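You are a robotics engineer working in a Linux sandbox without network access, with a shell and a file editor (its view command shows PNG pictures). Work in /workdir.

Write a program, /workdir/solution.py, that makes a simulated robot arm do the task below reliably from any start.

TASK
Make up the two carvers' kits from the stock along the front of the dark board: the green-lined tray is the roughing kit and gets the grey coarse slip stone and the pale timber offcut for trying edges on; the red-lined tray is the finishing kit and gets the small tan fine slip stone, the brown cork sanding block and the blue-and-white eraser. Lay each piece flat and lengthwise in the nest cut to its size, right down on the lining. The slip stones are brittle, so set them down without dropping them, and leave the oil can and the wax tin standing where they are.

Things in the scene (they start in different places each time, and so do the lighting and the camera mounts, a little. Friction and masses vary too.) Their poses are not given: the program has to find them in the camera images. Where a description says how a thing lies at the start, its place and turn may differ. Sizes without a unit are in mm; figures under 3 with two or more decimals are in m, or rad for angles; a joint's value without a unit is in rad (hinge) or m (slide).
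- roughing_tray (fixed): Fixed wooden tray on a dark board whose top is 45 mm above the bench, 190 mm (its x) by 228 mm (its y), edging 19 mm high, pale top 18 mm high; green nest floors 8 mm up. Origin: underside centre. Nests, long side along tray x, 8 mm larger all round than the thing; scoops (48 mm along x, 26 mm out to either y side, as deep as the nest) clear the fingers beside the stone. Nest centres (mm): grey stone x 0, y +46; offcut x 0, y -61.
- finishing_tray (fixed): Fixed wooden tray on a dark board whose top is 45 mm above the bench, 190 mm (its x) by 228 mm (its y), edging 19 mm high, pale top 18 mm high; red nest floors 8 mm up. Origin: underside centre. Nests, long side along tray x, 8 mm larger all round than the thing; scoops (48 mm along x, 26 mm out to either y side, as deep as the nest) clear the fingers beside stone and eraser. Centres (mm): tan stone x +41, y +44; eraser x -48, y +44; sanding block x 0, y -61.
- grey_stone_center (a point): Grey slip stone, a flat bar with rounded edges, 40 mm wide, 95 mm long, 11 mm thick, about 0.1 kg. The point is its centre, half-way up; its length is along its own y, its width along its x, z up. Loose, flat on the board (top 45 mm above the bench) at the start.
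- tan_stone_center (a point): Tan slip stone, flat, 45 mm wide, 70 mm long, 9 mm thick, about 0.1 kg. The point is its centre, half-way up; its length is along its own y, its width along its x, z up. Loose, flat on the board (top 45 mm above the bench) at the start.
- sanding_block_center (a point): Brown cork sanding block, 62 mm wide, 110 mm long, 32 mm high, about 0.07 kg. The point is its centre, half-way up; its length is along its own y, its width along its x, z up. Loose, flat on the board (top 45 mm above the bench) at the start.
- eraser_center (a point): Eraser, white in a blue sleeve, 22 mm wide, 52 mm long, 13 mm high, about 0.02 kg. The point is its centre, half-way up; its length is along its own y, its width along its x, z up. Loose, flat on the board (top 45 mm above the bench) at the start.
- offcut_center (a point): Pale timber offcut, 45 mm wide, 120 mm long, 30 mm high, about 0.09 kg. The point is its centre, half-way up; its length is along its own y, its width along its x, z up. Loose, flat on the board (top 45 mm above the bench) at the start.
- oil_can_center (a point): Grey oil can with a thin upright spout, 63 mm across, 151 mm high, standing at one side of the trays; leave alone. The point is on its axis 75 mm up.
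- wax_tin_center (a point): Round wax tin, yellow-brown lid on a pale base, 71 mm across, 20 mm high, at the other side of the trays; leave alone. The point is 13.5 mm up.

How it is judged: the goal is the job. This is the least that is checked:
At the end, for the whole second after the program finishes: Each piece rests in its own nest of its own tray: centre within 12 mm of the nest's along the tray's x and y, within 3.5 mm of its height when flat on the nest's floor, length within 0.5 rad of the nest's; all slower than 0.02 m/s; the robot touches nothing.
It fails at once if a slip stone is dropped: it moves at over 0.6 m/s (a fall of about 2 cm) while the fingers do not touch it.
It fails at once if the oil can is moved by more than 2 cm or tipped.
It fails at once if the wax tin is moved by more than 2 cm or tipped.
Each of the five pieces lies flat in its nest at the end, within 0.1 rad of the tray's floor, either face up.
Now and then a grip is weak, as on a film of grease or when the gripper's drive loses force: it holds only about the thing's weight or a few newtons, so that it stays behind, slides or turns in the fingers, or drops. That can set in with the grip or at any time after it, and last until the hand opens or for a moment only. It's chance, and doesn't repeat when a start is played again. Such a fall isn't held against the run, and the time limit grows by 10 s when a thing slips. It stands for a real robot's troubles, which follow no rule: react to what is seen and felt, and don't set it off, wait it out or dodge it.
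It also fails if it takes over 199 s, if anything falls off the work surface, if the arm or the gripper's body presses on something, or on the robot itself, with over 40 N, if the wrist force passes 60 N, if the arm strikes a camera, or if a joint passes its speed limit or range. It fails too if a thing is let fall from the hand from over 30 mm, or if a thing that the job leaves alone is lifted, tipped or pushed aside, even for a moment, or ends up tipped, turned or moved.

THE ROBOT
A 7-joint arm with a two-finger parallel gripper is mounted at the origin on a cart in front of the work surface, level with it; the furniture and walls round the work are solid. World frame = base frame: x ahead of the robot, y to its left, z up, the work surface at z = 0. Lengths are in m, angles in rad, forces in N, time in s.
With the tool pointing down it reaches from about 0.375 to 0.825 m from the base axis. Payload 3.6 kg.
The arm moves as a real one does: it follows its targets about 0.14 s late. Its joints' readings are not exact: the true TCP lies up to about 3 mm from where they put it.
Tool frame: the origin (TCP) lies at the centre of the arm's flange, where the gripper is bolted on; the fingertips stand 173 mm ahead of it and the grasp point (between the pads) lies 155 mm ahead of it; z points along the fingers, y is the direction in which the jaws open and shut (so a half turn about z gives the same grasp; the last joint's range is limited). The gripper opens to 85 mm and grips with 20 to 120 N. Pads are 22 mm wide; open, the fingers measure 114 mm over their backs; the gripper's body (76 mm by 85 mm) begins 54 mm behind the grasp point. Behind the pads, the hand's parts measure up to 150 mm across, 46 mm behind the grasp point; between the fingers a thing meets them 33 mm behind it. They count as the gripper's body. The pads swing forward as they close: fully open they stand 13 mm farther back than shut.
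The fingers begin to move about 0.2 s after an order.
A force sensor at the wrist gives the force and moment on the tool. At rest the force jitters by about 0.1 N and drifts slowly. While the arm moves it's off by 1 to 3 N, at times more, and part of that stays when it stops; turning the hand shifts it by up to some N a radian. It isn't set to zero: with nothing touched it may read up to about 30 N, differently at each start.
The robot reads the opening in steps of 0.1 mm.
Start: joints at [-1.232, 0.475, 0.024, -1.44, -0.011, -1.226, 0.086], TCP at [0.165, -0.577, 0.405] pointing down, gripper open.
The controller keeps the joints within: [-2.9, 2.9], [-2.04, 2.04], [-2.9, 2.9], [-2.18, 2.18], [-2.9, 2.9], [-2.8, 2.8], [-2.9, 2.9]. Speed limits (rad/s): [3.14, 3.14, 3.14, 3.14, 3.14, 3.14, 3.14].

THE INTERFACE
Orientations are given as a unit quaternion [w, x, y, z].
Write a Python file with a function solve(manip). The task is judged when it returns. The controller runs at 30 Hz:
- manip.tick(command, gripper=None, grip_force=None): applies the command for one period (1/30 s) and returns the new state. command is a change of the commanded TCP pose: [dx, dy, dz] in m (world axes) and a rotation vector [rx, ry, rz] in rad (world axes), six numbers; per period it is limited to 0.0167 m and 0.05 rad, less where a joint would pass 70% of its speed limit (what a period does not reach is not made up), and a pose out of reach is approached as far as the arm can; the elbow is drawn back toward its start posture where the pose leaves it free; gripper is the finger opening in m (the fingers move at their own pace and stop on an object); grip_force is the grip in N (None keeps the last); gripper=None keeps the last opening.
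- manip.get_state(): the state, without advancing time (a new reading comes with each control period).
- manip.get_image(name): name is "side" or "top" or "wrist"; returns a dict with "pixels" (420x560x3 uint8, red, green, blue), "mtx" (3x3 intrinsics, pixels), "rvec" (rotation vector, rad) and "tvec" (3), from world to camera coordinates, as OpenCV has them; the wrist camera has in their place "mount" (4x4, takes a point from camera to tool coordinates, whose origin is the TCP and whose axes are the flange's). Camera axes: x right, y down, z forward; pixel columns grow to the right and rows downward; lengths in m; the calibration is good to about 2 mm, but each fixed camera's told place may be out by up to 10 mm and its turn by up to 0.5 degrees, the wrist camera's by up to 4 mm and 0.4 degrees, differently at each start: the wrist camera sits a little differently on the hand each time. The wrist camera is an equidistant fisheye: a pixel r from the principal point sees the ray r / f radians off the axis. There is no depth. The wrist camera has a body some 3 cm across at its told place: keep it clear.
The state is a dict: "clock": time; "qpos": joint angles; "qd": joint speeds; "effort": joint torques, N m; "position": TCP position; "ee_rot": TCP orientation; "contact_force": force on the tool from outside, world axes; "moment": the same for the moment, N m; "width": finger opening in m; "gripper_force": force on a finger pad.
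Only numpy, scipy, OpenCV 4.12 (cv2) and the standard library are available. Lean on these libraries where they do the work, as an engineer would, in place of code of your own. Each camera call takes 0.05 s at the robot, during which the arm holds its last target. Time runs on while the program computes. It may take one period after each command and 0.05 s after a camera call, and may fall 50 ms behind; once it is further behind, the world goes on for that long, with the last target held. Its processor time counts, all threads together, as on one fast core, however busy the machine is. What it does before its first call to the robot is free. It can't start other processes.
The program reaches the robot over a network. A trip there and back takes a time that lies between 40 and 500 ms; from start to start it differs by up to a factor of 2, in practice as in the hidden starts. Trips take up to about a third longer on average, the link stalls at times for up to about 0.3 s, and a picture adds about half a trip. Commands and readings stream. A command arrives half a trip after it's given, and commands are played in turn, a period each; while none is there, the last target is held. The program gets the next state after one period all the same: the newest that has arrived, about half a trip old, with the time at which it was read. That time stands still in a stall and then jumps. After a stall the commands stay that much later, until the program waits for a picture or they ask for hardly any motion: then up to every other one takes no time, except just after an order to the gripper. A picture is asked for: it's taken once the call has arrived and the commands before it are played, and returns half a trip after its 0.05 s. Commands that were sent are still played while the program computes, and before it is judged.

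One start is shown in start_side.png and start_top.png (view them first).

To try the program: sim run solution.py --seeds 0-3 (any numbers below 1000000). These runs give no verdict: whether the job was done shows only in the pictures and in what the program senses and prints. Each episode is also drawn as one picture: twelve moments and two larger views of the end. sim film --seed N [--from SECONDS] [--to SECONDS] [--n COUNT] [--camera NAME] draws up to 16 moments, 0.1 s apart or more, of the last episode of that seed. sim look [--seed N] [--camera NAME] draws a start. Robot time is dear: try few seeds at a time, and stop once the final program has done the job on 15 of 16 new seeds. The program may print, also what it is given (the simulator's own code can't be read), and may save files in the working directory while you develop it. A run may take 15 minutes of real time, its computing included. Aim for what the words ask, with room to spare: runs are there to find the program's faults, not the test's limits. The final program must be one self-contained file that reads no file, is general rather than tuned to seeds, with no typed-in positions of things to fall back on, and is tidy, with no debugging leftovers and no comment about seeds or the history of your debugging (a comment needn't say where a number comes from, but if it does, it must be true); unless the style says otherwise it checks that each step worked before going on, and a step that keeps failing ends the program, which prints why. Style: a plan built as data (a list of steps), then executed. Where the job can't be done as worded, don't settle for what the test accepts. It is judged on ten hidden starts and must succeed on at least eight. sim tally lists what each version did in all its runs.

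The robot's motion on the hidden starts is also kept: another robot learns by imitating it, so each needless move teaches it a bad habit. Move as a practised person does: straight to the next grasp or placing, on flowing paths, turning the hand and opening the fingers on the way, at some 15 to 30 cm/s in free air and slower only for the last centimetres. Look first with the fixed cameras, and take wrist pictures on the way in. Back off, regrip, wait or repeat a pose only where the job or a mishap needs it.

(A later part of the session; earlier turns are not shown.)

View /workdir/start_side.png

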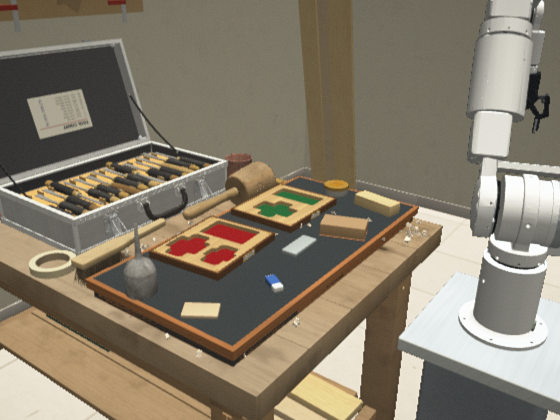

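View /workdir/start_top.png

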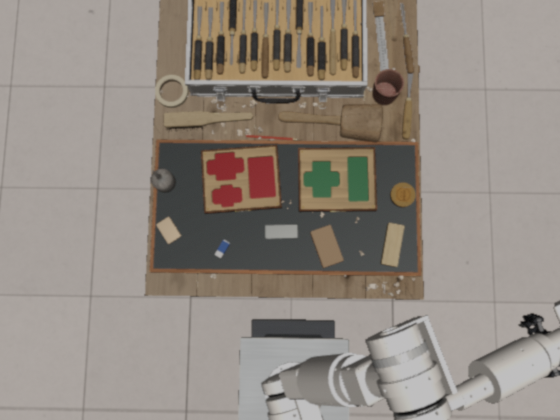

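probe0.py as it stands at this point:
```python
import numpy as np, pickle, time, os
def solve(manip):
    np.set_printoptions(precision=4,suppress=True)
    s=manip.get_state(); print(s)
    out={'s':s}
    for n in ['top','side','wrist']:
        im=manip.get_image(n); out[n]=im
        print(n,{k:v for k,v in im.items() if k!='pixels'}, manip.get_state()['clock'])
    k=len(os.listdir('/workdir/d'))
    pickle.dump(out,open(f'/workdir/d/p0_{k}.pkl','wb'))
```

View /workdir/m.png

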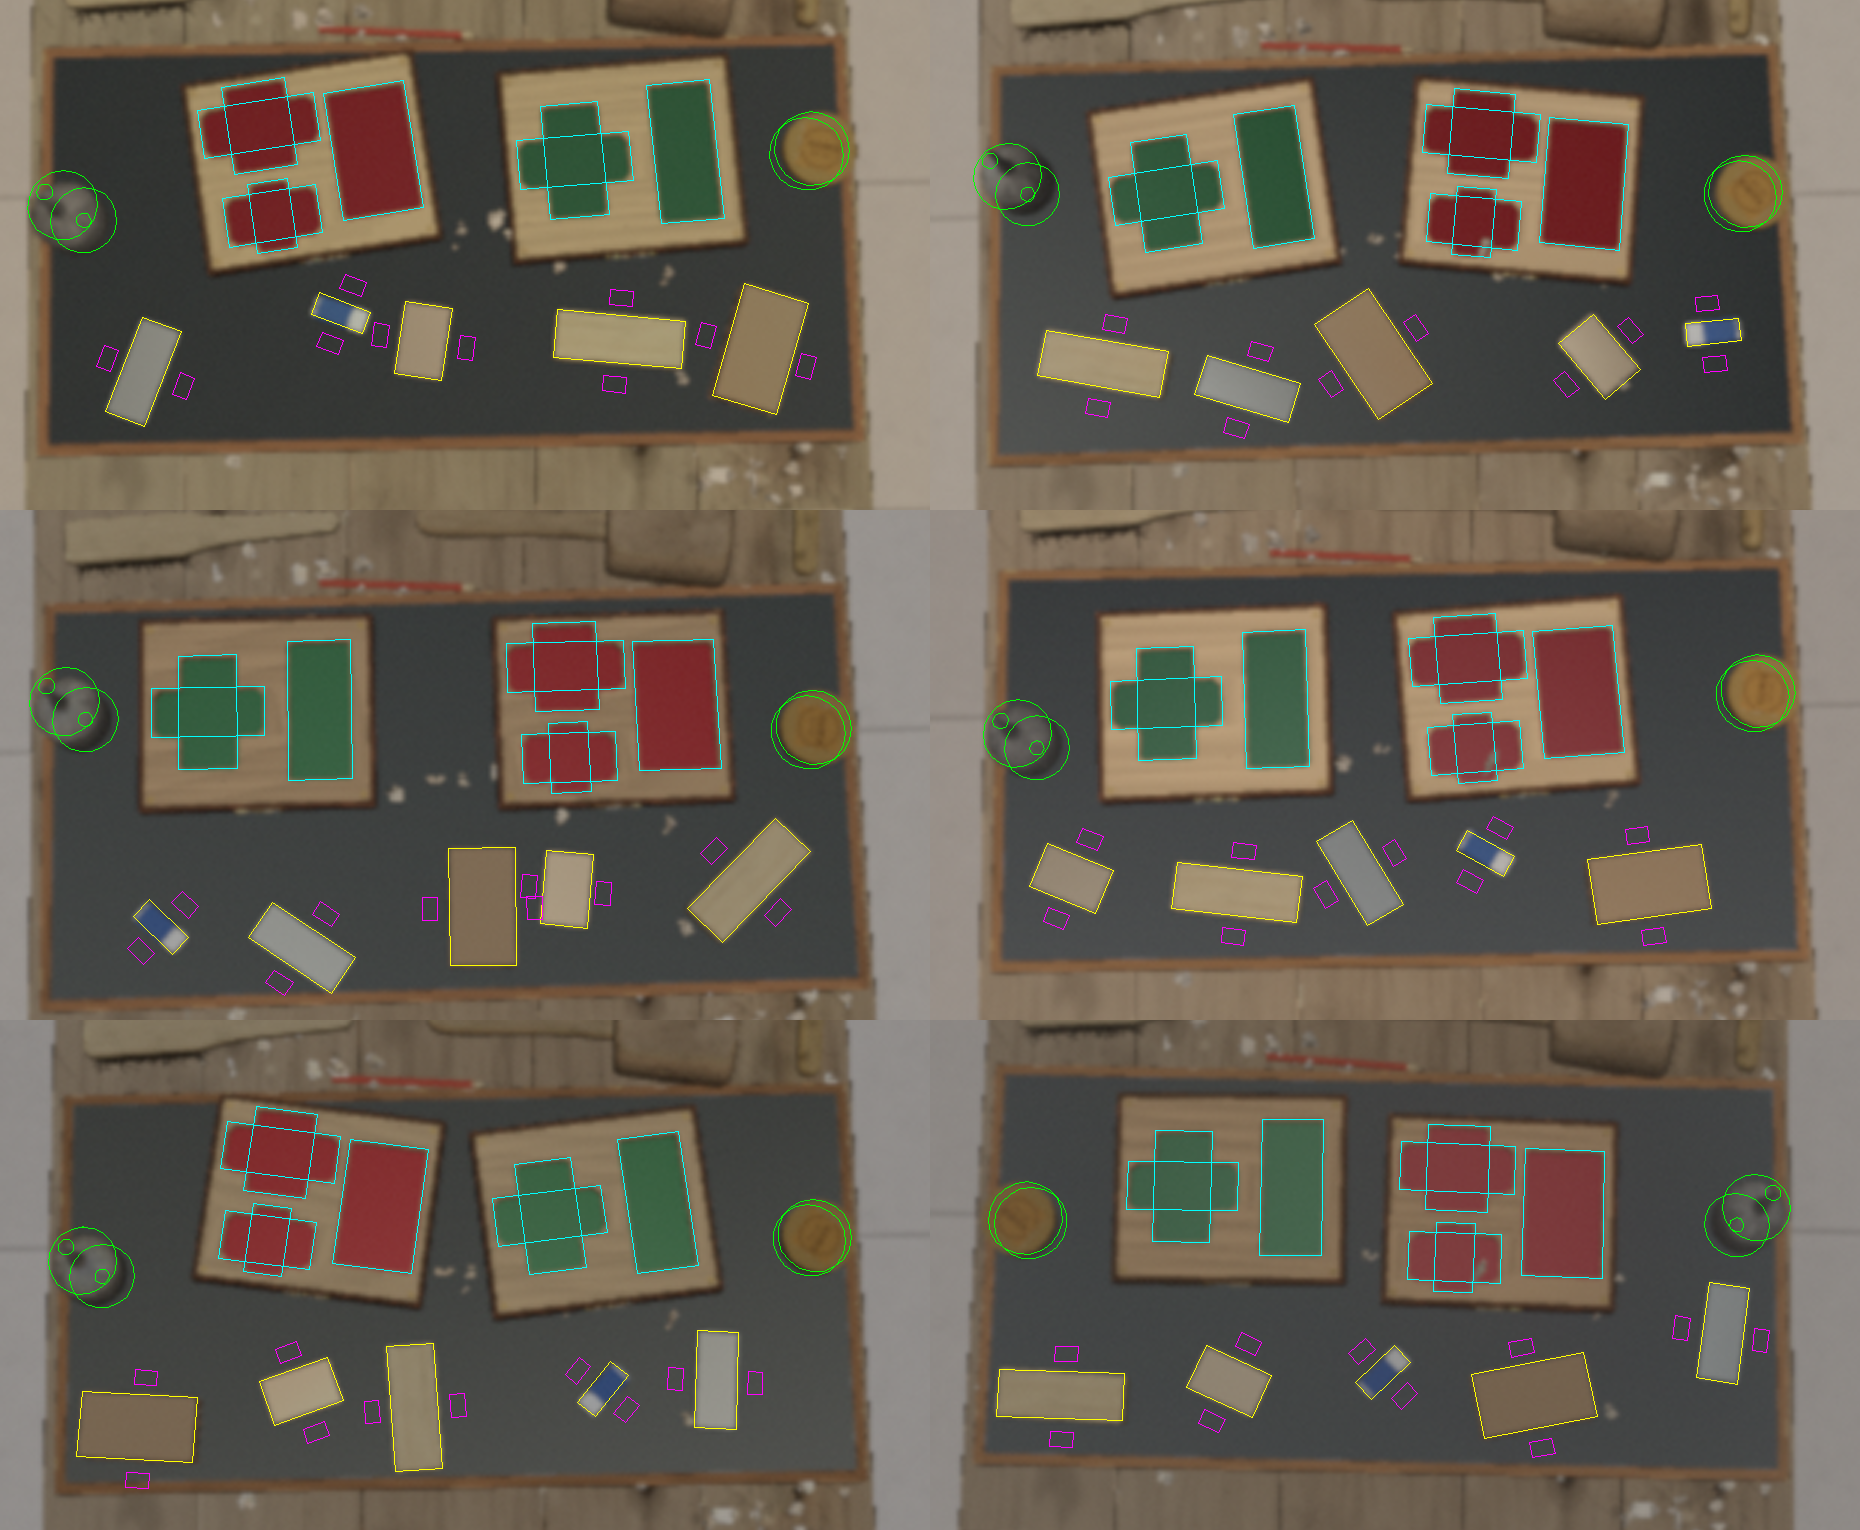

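```bash
cd /workdir; cat > shim.txt <<'E'

import pickle as _pk, os as _os, time as _tm
np.set_printoptions(precision=4,suppress=True,linewidth=200)
_solve=solve
_LOG={'ticks':[],'shots':[],'fits':[]}
class _M:
    def __init__(s,m): s.m=m
    def get_state(s): return s.m.get_state()
    def tick(s,c,g=None,f=None):
        c,g,f=_inject(s,c,g,f)
        st=s.m.tick(c,g,f); _LOG['ticks'].append((np.array(c),g,st)); return st
    def get_image(s,n):
        im=s.m.get_image(n); _LOG['shots'].append((n,im,s.m.get_state(),len(_LOG['ticks'])))
        if n=='top': _LOG.setdefault('top',im)
        return im
def _inject(s,c,g,f): return c,g,f
_fo=fit_outline
def fit_outline(view,guess,outlines,*a,**k):
    r=_fo(view,guess,outlines,*a,**k)
    P=np.vstack([o[0] for o in outlines])
    if view.fisheye: _LOG['fits'].append((len(_LOG['shots'])-1,view.project(apply(guess,P)),view.project(apply(r[0],P)),r[1],np.packbits(view.hidden)))
    return r
def solve(m):
    try: _solve(_M(m))
    finally:
        k=len([f for f in _os.listdir('/workdir/d') if f.startswith('r_')])
        name=f'/workdir/d/r_{k:03d}_{_os.getpid()%1000}.pkl'
        _pk.dump(_LOG,open(name,'wb')); print(name)
E
cat > dev.sh <<'E'
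#!/bin/bash
cat solution.py shim.txt $2 > dev.py; sim run dev.py --seeds $1
E
chmod +x dev.sh
cat > show.py <<'E'
import pickle,sys,cv2,numpy as np,glob
L=pickle.load(open(glob.glob(f'd/r_{int(sys.argv[1]):03d}*')[0],'rb'))
sel=[int(a) for a in sys.argv[2:]] or range(1,len(L['shots']))
out=[]
for i in sel:
    im=L['shots'][i][1]['pixels'][...,::-1].copy(); txt=f"{i} t={L['shots'][i][2]['clock']:.1f}"
    for k,g,f,sup,h in L['fits']:
        if k==i:
            cv2.drawContours(im,cv2.findContours(np.unpackbits(h).reshape(420,560),1,2)[0],-1,(255,128,0),1)
            for p in f: cv2.circle(im,tuple(np.round(p*8).astype(int)),8,(255,0,255),-1,16,3)
            txt+=f' {sup:.2f}'
    out.append(cv2.putText(im,txt,(5,20),0,.6,(255,255,0),2))
n=4 if len(out)>9 else 3 if len(out)>4 else 2
out+=[out[0]*0]*(-len(out)%n)
cv2.imwrite('m.png',np.vstack([np.hstack(out[i:i+n]) for i in range(0,len(out),n)]))
E
./dev.sh 1; python3 show.py 0
```

View /workdir/m.png

```text
seed 1: ran (53.83 s, 0.14 s of it while the program computed)
  peaks (forces smoothed over 0.04 s; joint_speed as a share of its limit): {'wrist_N': 24.52, 'joint_speed': 0.39}
  printed:
    DBG approach sanding block sup 1.00 seen [ 0.4199 -0.2595  0.0568 -0.3082  0.     -0.    ] d [ 0.0055 -0.0123 -0.0042] cost 0.43 op 0.085
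    DBG grasp w 0.0618 gf 34.4 F -0.3 err [ 0.0017 -0.0006  0.0004 -0.0011 -0.0039  0.0002] cost 0.14
    DBG   inhand sup 1.00 [ 0.0005  0.0037  0.0044  0.0014  0.0039 -0.0001] guess [-0.0017  0.      0.0073  0.0011  0.0039 -0.0001]
    DBG carry sup 0.97 [ 0.0005  0.0037  0.0042  0.0018  0.004  -0.0007] w 0.0618
    DBG   tray sup 0.89 [0.61   0.1632 0.0424 0.1472 0.0015 0.0025] d [-0.0011  0.0011 -0.0026  0.0078  0.0015  0.0025]
    DBG lay F 1.7 sup 1.00 [ 0.0004 -0.0005 -0.0018  0.003   0.0167 -0.0317] w 0.0780 t 11.1
    DBG approach tan stone sup 1.00 seen [ 0.4356  0.0586  0.0448 -0.1582 -0.     -0.    ] d [-0.0001  0.0016 -0.0047] cost 0.19 op 0.069
    DBG grasp w 0.0440 gf 31.2 F 5.6 err [ 0.001  -0.0004  0.0001 -0.0005 -0.0031  0.0008] cost 0.09
    DBG   inhand sup 1.00 [-0.0004  0.0037  0.0002  0.0044  0.0031 -0.0007] guess [-0.001   0.      0.0047  0.0005  0.0031 -0.0008]
    DBG carry sup 1.00 [-0.0007  0.0038  0.0012  0.0029  0.0504 -0.0015] w 0.0440
    DBG   tray sup 0.99 [0.6111 0.1616 0.0425 0.1485 0.0005 0.0039] d [ 0.0011 -0.0016 -0.0025  0.0014  0.0005  0.0039]
    DBG lay F 0.4 sup 1.00 [ 0.0001 -0.0005 -0.0035  0.0035  0.0305 -0.057 ] w 0.0610 t 20.6
    DBG approach eraser sup 1.00 seen [ 0.4601  0.1329  0.0483  1.2399 -0.     -0.    ] d [-0.0029 -0.0019 -0.0032] cost 0.62 op 0.046
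    DBG grasp w 0.0205 gf 29.4 F -0.1 err [ 0.0003  0.     -0.0005 -0.0001 -0.0006 -0.0002] cost 0.35
    DBG   inhand sup 1.00 [0.0015 0.0034 0.0035 0.0079 0.0006 0.0002] guess [-0.0001  0.      0.005   0.0001  0.0006  0.0002]
    DBG carry sup 1.00 [ 0.0013  0.0033  0.0041  0.0071  0.0111 -0.    ] w 0.0205
    DBG   tray sup 0.88 [0.6125 0.1617 0.0431 0.1499 0.0012 0.0031] d [ 0.0014  0.0001 -0.0019  0.0014  0.0012  0.0031]
    DBG lay F 12.5 sup 1.00 [-0.0004 -0.0004 -0.0014 -0.0045  0.0196 -0.0121] w 0.0379 t 30.4
    DBG approach grey stone sup 1.00 seen [ 0.4132  0.3259  0.0435 -0.3579 -0.     -0.    ] d [ 0.0021  0.0031 -0.007 ] cost 0.28 op 0.064
    DBG grasp w 0.0391 gf 32.3 F 12.4 err [ 0.0004  0.0001 -0.001   0.0004 -0.0001 -0.0006] cost 0.13
    DBG   inhand sup 0.97 [0.0016 0.0029 0.0036 0.0047 0.0001 0.0006] guess [-0.0003  0.      0.0061 -0.0004  0.0001  0.0006]
    DBG carry sup 1.00 [-0.0007  0.0039  0.0016  0.007   0.0355 -0.0003] w 0.0391
    DBG   tray sup 0.98 [ 0.6091 -0.1373  0.0424  0.0757  0.0045  0.0018] d [ 0.0004 -0.0001 -0.0026  0.0081  0.0045  0.0018]
    DBG lay F 4.8 sup 1.00 [-0.002   0.0009 -0.0031  0.0022  0.0399 -0.0604] w 0.0560 t 40.8
    DBG approach offcut sup 1.00 seen [ 0.4292 -0.131   0.0589  1.4812  0.     -0.    ] d [-0.0026 -0.0032 -0.0011] cost 0.83 op 0.069
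    DBG grasp w 0.0443 gf 32.4 F -0.3 err [ 0.0001  0.0001 -0.0008  0.0002  0.0003 -0.0004] cost 0.43
    DBG   inhand sup 1.00 [-0.0012  0.0033  0.0039  0.0018 -0.0003  0.0004] guess [-0.0001  0.      0.0041 -0.0002 -0.0003  0.0004]
    DBG carry sup 1.00 [-0.0017  0.0031  0.0037  0.0034  0.0227  0.0003] w 0.0443
    DBG   tray sup 0.96 [ 0.6085 -0.1376  0.0417  0.0759  0.0041  0.001 ] d [-0.0006 -0.0003 -0.0033  0.0002  0.0041  0.001 ]
    DBG lay F 15.6 sup 1.00 [-0.     -0.0008 -0.0001  0.0037  0.0068 -0.0108] w 0.0610 t 51.1
    Both kits are made up.
    /workdir/d/r_000_219.pkl
seed 1 drawn, picture: /workdir/pics/film_8_1.png
1 run
```

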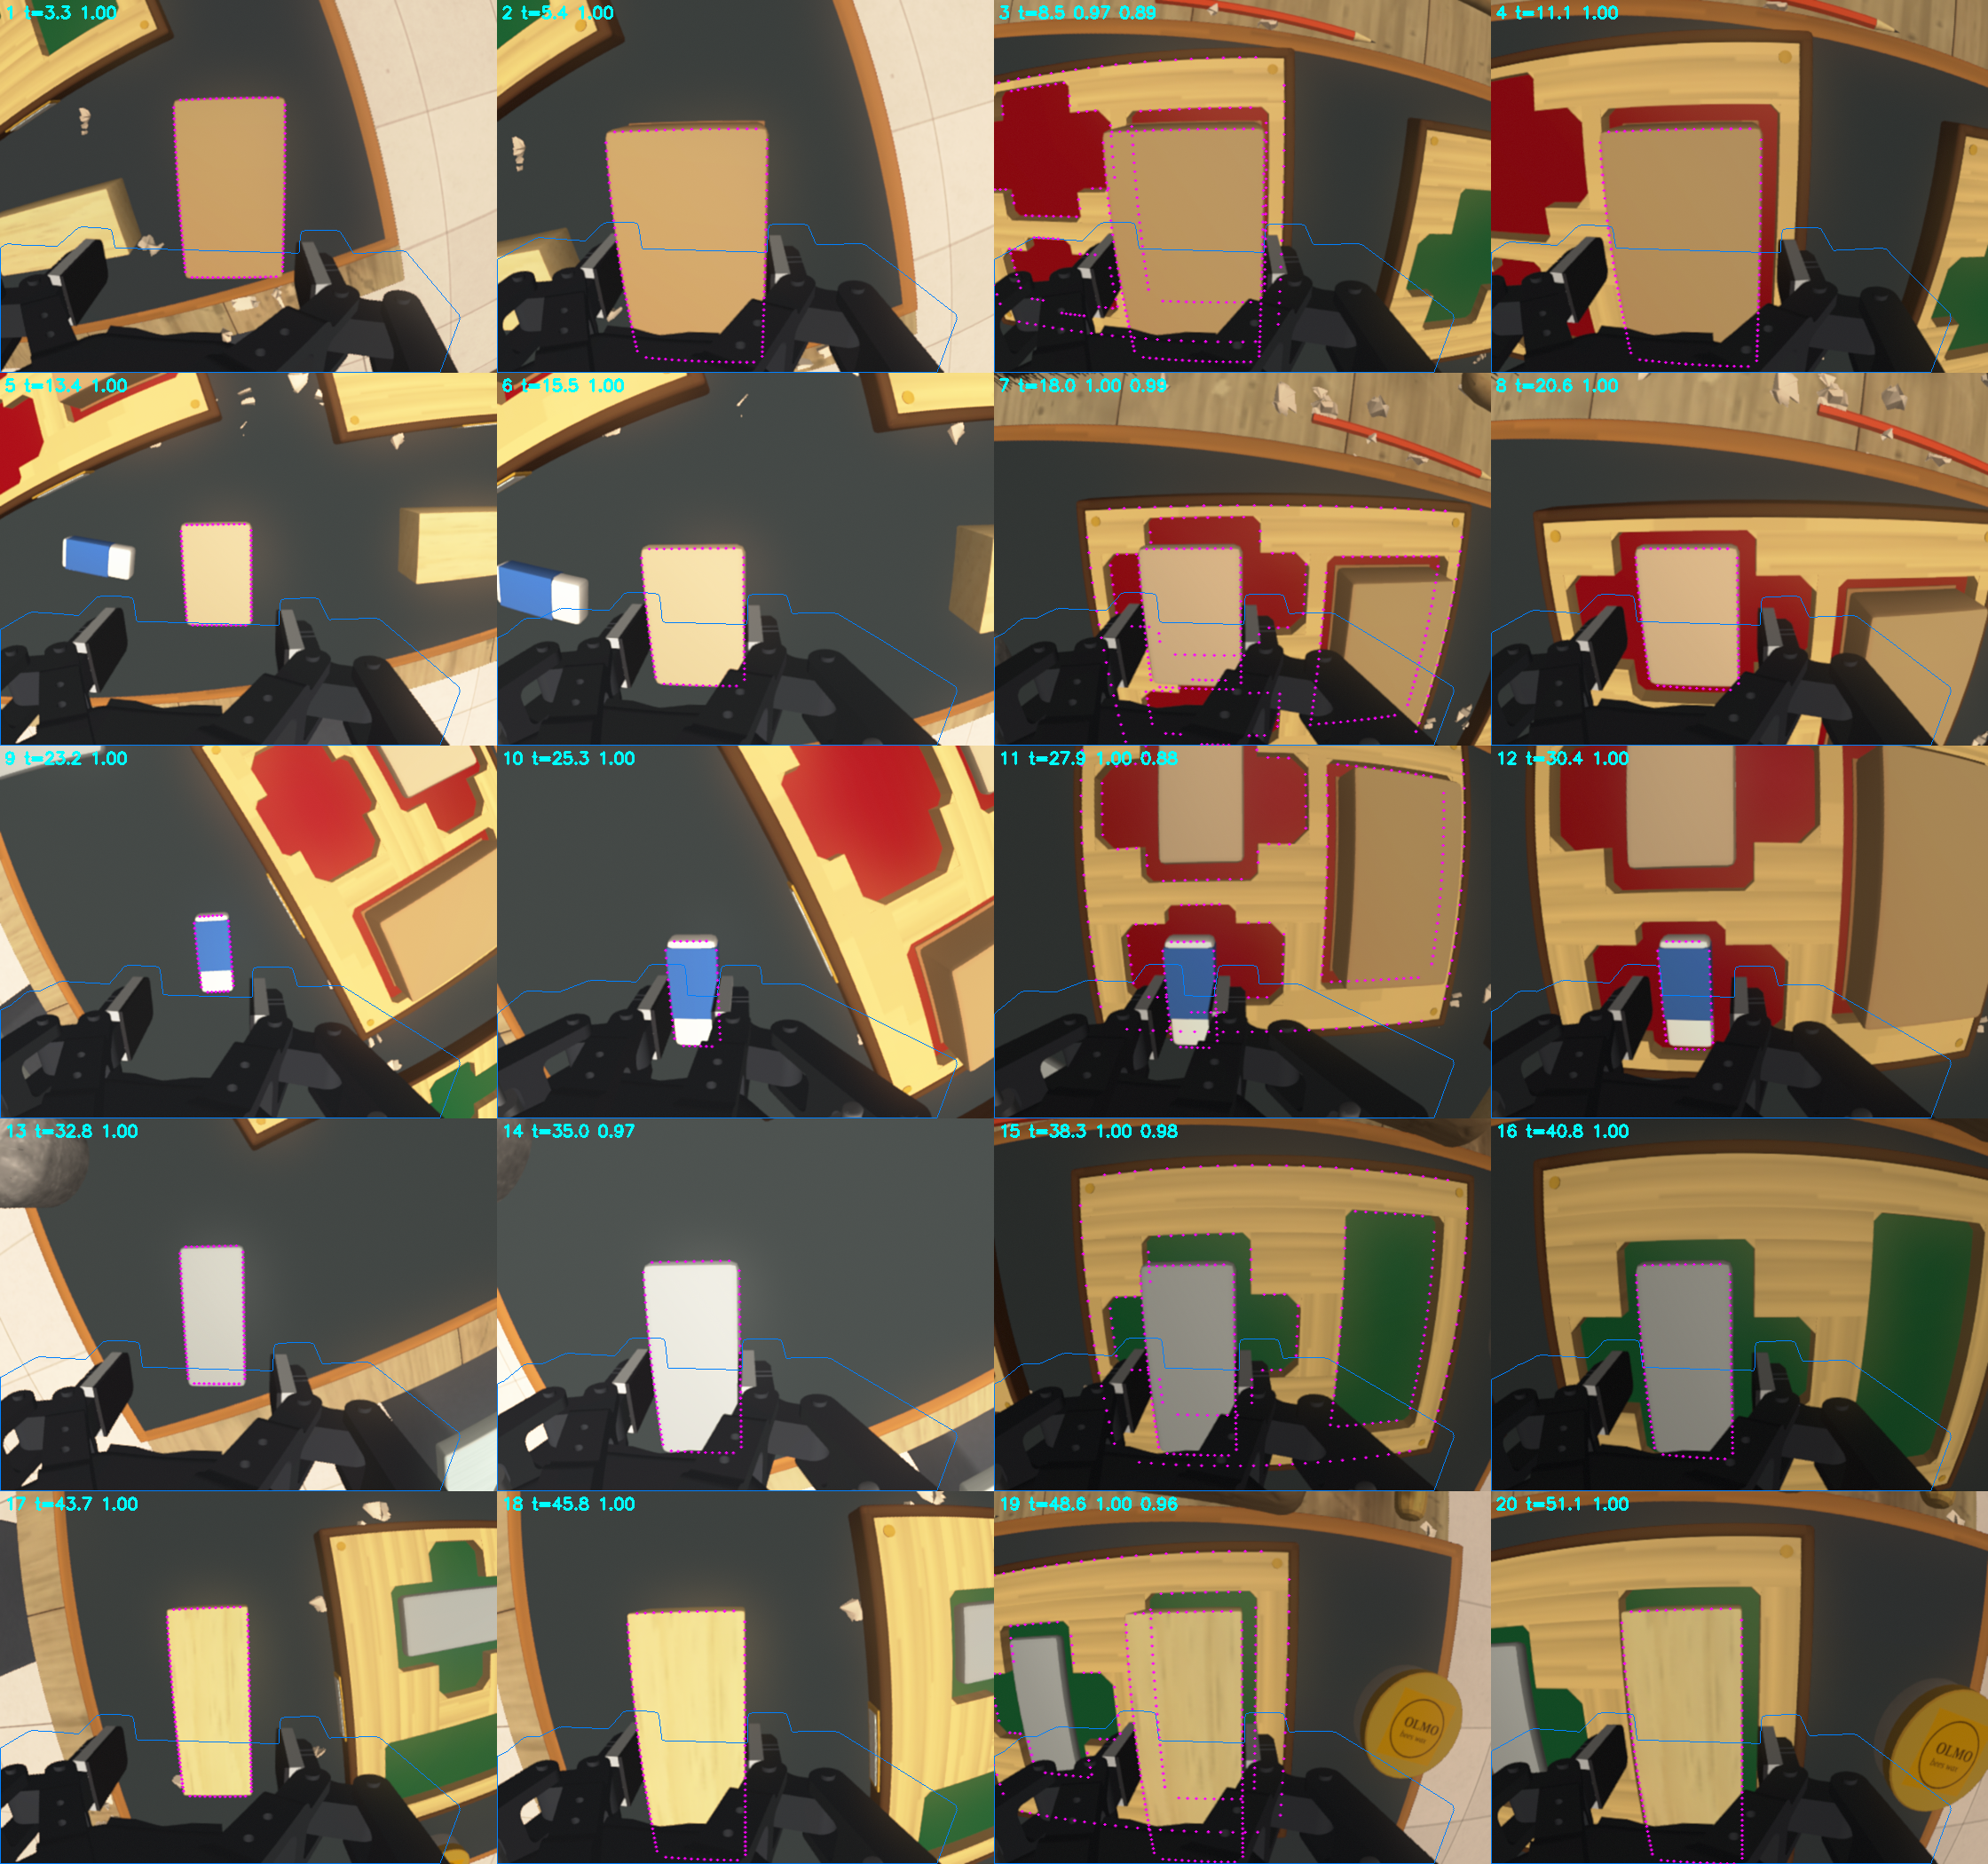

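```bash
cd /workdir; cat > tr.py <<'E'
import pickle,sys,numpy as np,glob
from scipy.spatial.transform import Rotation as Ro
np.set_printoptions(precision=1,suppress=True,linewidth=200)
L=pickle.load(open(glob.glob(f'd/r_{int(sys.argv[1]):03d}*')[0],'rb'))
T=L['ticks']; cz=np.cumsum([t[0][2] for t in T])+T[0][2]['position'][2]
sh={s[3]:(i,s[2]) for i,s in enumerate(L['shots'])}
def pr(k,s,x=''):
    tip=s['position']+Ro.from_quat(s['ee_rot'],scalar_first=True).apply([0,0,.173])
    print(f"{s['clock']:.2f} cmdz {(cz[k]-.218)*1e3:.1f} tip",(tip-[0,0,.045])*1e3,'F',s['contact_force'],f"w {s['width']*1e3:.1f} gf {s['gripper_force']:.1f}",x)
for rng in sys.argv[3:]:
  a,b=map(float,rng.split('-'));print()
  for k,(c,g,s) in enumerate(T):
    if k in sh and a<=sh[k][1]['clock']<=b: pr(k-1,sh[k][1],f'SHOT {sh[k][0]}')
    if a<=s['clock']<=b and (k%int(sys.argv[2])==0 or g is not None): pr(k,s,'' if g is None else f'G={g}')
E
python3 tr.py 0 3 13.4-16.3 33.8-35.8 28-31 49.5-52
```

View /workdir/pics/film_8_1.png

```text

13.42 cmdz 67.7 tip [436.7  57.1  70.8] F [ 2.9 -8.1 -5. ] w 69.0 gf 0.0 SHOT 5
13.47 cmdz 67.4 tip [436.6  57.1  70.7] F [ 3.1 -8.1 -4.8] w 69.0 gf 0.0 
13.56 cmdz 63.0 tip [436.6  57.   70.7] F [ 3.  -8.  -4.8] w 69.0 gf 0.0 
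13.63 cmdz 51.7 tip [436.6  57.   70.7] F [ 2.9 -8.3 -5.1] w 69.0 gf 0.0 
13.76 cmdz 35.3 tip [436.6  57.   70.7] F [ 2.9 -8.  -4.8] w 69.0 gf 0.0 
13.88 cmdz 18.9 tip [436.6  57.   70.6] F [ 3.1 -8.2 -4.8] w 69.0 gf 0.0 
13.88 cmdz 14.4 tip [436.6  57.   70.6] F [ 3.1 -8.2 -4.9] w 69.0 gf 0.0 G=0.069
13.94 cmdz 7.5 tip [436.7  57.   70.6] F [ 3.1 -8.2 -5. ] w 69.0 gf 0.0 
14.04 cmdz 2.1 tip [436.9  57.3  68.2] F [ 3.1 -8.4 -3.9] w 69.0 gf 0.0 
14.19 cmdz -0.6 tip [436.6  57.4  53.2] F [ 4.  -8.8 -3.2] w 69.0 gf 0.0 
14.30 cmdz -2.2 tip [436.3  58.4  36.4] F [ 3.1 -8.  -5. ] w 69.0 gf 0.0 
14.39 cmdz -2.9 tip [436.   58.6  22.7] F [ 2.9 -8.2 -5. ] w 69.0 gf 0.0 
14.49 cmdz -2.9 tip [435.8  58.7  11.9] F [ 2.9 -7.5 -5.7] w 69.0 gf 0.0 G=0.0
14.57 cmdz -2.9 tip [435.9  58.6   6.7] F [ 2.7 -7.5 -5.4] w 69.0 gf 0.0 
14.68 cmdz -2.9 tip [436.1  58.4   3.2] F [ 3.3 -8.  -5.3] w 69.0 gf 0.0 
14.79 cmdz -2.9 tip [436.1  58.5   1. ] F [ 3.2 -8.3 -5.1] w 69.0 gf 0.0 
14.88 cmdz -2.9 tip [436.1  58.6   0.2] F [ 3.1 -8.1 -5. ] w 69.0 gf 0.0 
15.53 cmdz -2.9 tip [436.6  58.2  -0.2] F [ 3.2 -8.2  0.6] w 44.0 gf 31.2 SHOT 6
15.53 cmdz -2.9 tip [436.6  58.2  -0.2] F [ 3.2 -8.2  0.6] w 44.0 gf 31.2 
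15.68 cmdz -0.5 tip [436.5  58.2  -0.2] F [ 3.2 -8.2  0.6] w 44.0 gf 31.1 
15.77 cmdz 8.4 tip [436.6  58.2  -0.2] F [ 3.4 -8.2  0.6] w 44.0 gf 31.1 
15.88 cmdz 23.4 tip [436.5  58.2  -0.2] F [ 3.1 -8.3  0.6] w 44.0 gf 31.1 
15.97 cmdz 39.4 tip [436.6  58.2  -0.2] F [ 3.1 -8.1  0.6] w 44.0 gf 31.1 
16.07 cmdz 50.6 tip [436.6  58.2  -0.2] F [ 3.1 -7.8 -1.3] w 44.0 gf 31.0 
16.18 cmdz 54.9 tip [432.1  57.2   3.5] F [ 1.2 -8.  -7.3] w 44.0 gf 30.8 
16.27 cmdz 55.2 tip [433.6  56.7  14.5] F [ 3.3 -7.4 -6.8] w 44.0 gf 30.8 

33.88 cmdz -2.8 tip [413.1 325.6  12.6] F [ 2.6 -9.1 -5.3] w 64.0 gf 0.0 
33.92 cmdz -2.8 tip [413.1 325.6  10.1] F [ 2.5 -9.  -5. ] w 64.0 gf 0.0 G=0.0
33.98 cmdz -2.8 tip [413.2 325.5   6.3] F [ 3.1 -9.  -5.5] w 64.0 gf 0.0 
34.08 cmdz -2.8 tip [413.4 325.5   3. ] F [ 2.9 -8.7 -5.4] w 64.0 gf 0.0 
34.19 cmdz -2.8 tip [413.2 325.7   0.9] F [ 2.9 -8.8 -5.3] w 64.0 gf 0.0 
34.28 cmdz -2.8 tip [413.1 325.8   0.1] F [ 2.9 -8.7 -5. ] w 64.0 gf 0.0 
34.38 cmdz -2.8 tip [413.1 325.8  -0.1] F [ 2.9 -9.  -4.8] w 64.0 gf 0.0 
34.98 cmdz -2.8 tip [413.6 326.   -0.6] F [ 2.9 -8.3  7.3] w 39.1 gf 32.3 SHOT 14
35.08 cmdz -1.8 tip [413.6 326.   -0.6] F [ 3.  -8.4  7.5] w 39.1 gf 32.3 
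35.17 cmdz 4.6 tip [413.6 326.   -0.6] F [ 3.1 -8.4  7.6] w 39.1 gf 32.3 
35.28 cmdz 17.7 tip [413.6 326.   -0.6] F [ 3.  -8.5  7.7] w 39.1 gf 32.3 
35.41 cmdz 33.7 tip [413.6 326.   -0.6] F [ 3.1 -8.5  7.7] w 39.1 gf 32.3 
35.49 cmdz 46.8 tip [413.6 326.   -0.6] F [ 2.9 -8.6  8.1] w 39.1 gf 32.4 
35.59 cmdz 53.2 tip [413.6 326.1  -0.4] F [ 3.  -8.7 -6.6] w 39.1 gf 30.9 
35.72 cmdz 54.2 tip [411.2 323.3   6.9] F [ 2.8 -9.  -6.5] w 39.1 gf 30.9 
35.78 cmdz 54.2 tip [410.8 322.4  15.9] F [ 3.  -9.5 -6. ] w 39.1 gf 30.9 

28.02 cmdz 42.5 tip [557.7 195.2  46.3] F [ 2.7 -7.  -5.3] w 20.5 gf 29.4 
28.12 cmdz 42.2 tip [557.3 194.9  45.9] F [ 2.9 -7.2 -5.2] w 20.5 gf 29.4 
28.20 cmdz 37.3 tip [557.  194.7  45.5] F [ 2.8 -7.  -5.3] w 20.5 gf 29.4 
28.26 cmdz 28.0 tip [556.8 194.6  45.4] F [ 2.5 -7.3 -5.2] w 20.5 gf 29.4 
28.40 cmdz 20.7 tip [556.5 194.5  45.1] F [ 3.  -7.3 -5.4] w 20.5 gf 29.4 
28.52 cmdz 18.3 tip [556.4 194.4  44.5] F [ 2.9 -7.6 -4.9] w 20.5 gf 29.4 
28.54 cmdz 16.7 tip [556.5 194.4  44.3] F [ 2.8 -7.8 -5.1] w 20.5 gf 29.4 
28.73 cmdz 14.6 tip [557.3 194.5  36.2] F [ 2.1 -7.2 -4.8] w 20.5 gf 29.4 
28.81 cmdz 12.3 tip [557.1 194.3  29.2] F [ 3.2 -7.1 -5.3] w 20.5 gf 29.4 
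28.92 cmdz 10.0 tip [557.  194.1  23.2] F [ 2.5 -7.4 -5.6] w 20.5 gf 29.4 
29.02 cmdz 8.2 tip [557.2 194.2  20.7] F [ 3.  -7.3 -5.3] w 20.5 gf 29.4 
29.11 cmdz 6.9 tip [557.3 194.2  18.9] F [ 3.  -7.1 -5.5] w 20.5 gf 29.4 
29.20 cmdz 6.3 tip [557.3 194.2  17.3] F [ 2.7 -7.2 -5.1] w 20.5 gf 29.4 
29.32 cmdz 6.0 tip [557.3 194.3  14.8] F [ 2.5 -7.5 -5.2] w 20.5 gf 29.4 
29.43 cmdz 6.0 tip [557.3 194.2  12.5] F [ 2.5 -7.2 -5.1] w 20.5 gf 29.4 
29.49 cmdz 6.0 tip [557.3 194.2  11.3] F [ 2.6 -7.3 -5.3] w 20.5 gf 29.4 G=0.038
29.57 cmdz 6.0 tip [557.3 194.2  10.2] F [ 3.  -7.3 -5.2] w 20.5 gf 29.4 
29.68 cmdz 6.0 tip [557.2 194.2   9.3] F [ 2.7 -7.3 -4.2] w 20.5 gf 29.5 
29.82 cmdz 6.0 tip [557.2 194.2   9.2] F [ 2.2 -6.5  5. ] w 20.5 gf 30.5 
30.43 cmdz 6.0 tip [556.6 193.7   6.6] F [ 3.1 -7.3 -5.1] w 37.9 gf 0.0 SHOT 12
30.46 cmdz 6.1 tip [556.6 193.7   6.6] F [ 2.7 -7.  -5.2] w 37.9 gf 0.0 
30.57 cmdz 8.2 tip [556.7 193.9   6.8] F [ 2.9 -7.2 -5.2] w 37.9 gf 0.0 
30.67 cmdz 16.6 tip [556.9 194.    7.5] F [ 2.7 -7.  -5.1] w 37.9 gf 0.0 
30.79 cmdz 31.6 tip [557.1 194.1   8.1] F [ 2.6 -7.3 -4.8] w 37.9 gf 0.0 
30.89 cmdz 49.3 tip [557.2 194.1   8.3] F [ 2.6 -7.1 -4.9] w 37.9 gf 0.0 
30.98 cmdz 59.9 tip [557.4 194.3   8.8] F [ 2.9 -7.3 -5.6] w 37.9 gf 0.0 G=0.064

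49.58 cmdz 19.4 tip [ 614.7 -201.1   34.5] F [ 2.5 -7.2 -6.6] w 44.3 gf 32.4 
49.65 cmdz 17.6 tip [ 614.6 -201.3   32.2] F [ 2.2 -7.7 -6.4] w 44.3 gf 32.4 
49.77 cmdz 16.3 tip [ 614.6 -201.5   29.6] F [ 2.6 -8.  -5.8] w 44.3 gf 32.4 
49.87 cmdz 15.7 tip [ 614.5 -201.5   27.3] F [ 2.8 -7.5 -5.6] w 44.3 gf 32.4 
49.97 cmdz 15.4 tip [ 614.4 -201.5   24.8] F [ 2.5 -7.4 -5.6] w 44.3 gf 32.4 
50.08 cmdz 15.4 tip [ 614.3 -201.5   22.1] F [ 3.1 -7.2 -6.2] w 44.3 gf 32.4 
50.17 cmdz 15.4 tip [ 614.3 -201.4   20.4] F [ 2.7 -7.5 -6. ] w 44.3 gf 32.4 G=0.061
50.28 cmdz 15.4 tip [ 614.3 -201.4   19. ] F [ 2.8 -7.4 -5.9] w 44.3 gf 32.4 
50.38 cmdz 15.4 tip [ 614.3 -201.4   18.7] F [ 2.4 -7.1  0.7] w 44.3 gf 33.1 
50.47 cmdz 15.4 tip [ 614.3 -201.4   18.7] F [ 2.2 -7.2  6.6] w 44.3 gf 33.8 
51.12 cmdz 15.4 tip [ 613.6 -201.1   16. ] F [ 2.9 -7.4 -5.3] w 61.0 gf 0.0 SHOT 20
51.18 cmdz 15.5 tip [ 613.8 -201.3   16.5] F [ 2.6 -7.4 -5.2] w 61.0 gf 0.0 
51.28 cmdz 17.9 tip [ 614.  -201.4   17.1] F [ 2.7 -7.3 -5. ] w 61.0 gf 0.0 
51.38 cmdz 27.1 tip [ 614.1 -201.4   17.5] F [ 2.9 -7.4 -5.2] w 61.0 gf 0.0 
51.48 cmdz 42.6 tip [ 614.2 -201.4   17.8] F [ 2.7 -7.3 -5. ] w 61.0 gf 0.0 
51.58 cmdz 59.1 tip [ 614.3 -201.4   17.9] F [ 2.6 -7.6 -5. ] w 61.0 gf 0.0 
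51.69 cmdz 70.7 tip [ 614.7 -201.5   19.6] F [ 3.2 -7.8 -5.7] w 61.0 gf 0.0 
51.77 cmdz 75.1 tip [ 613.3 -201.2   23.9] F [ 3.1 -6.3 -5.8] w 61.0 gf 0.0 
51.88 cmdz 75.4 tip [ 611.7 -200.8   34.9] F [ 3.3 -7.4 -4.9] w 61.0 gf 0.0 
51.98 cmdz 75.4 tip [ 614.  -201.5   48.4] F [ 2.9 -7.4 -5. ] w 61.0 gf 0.0
```

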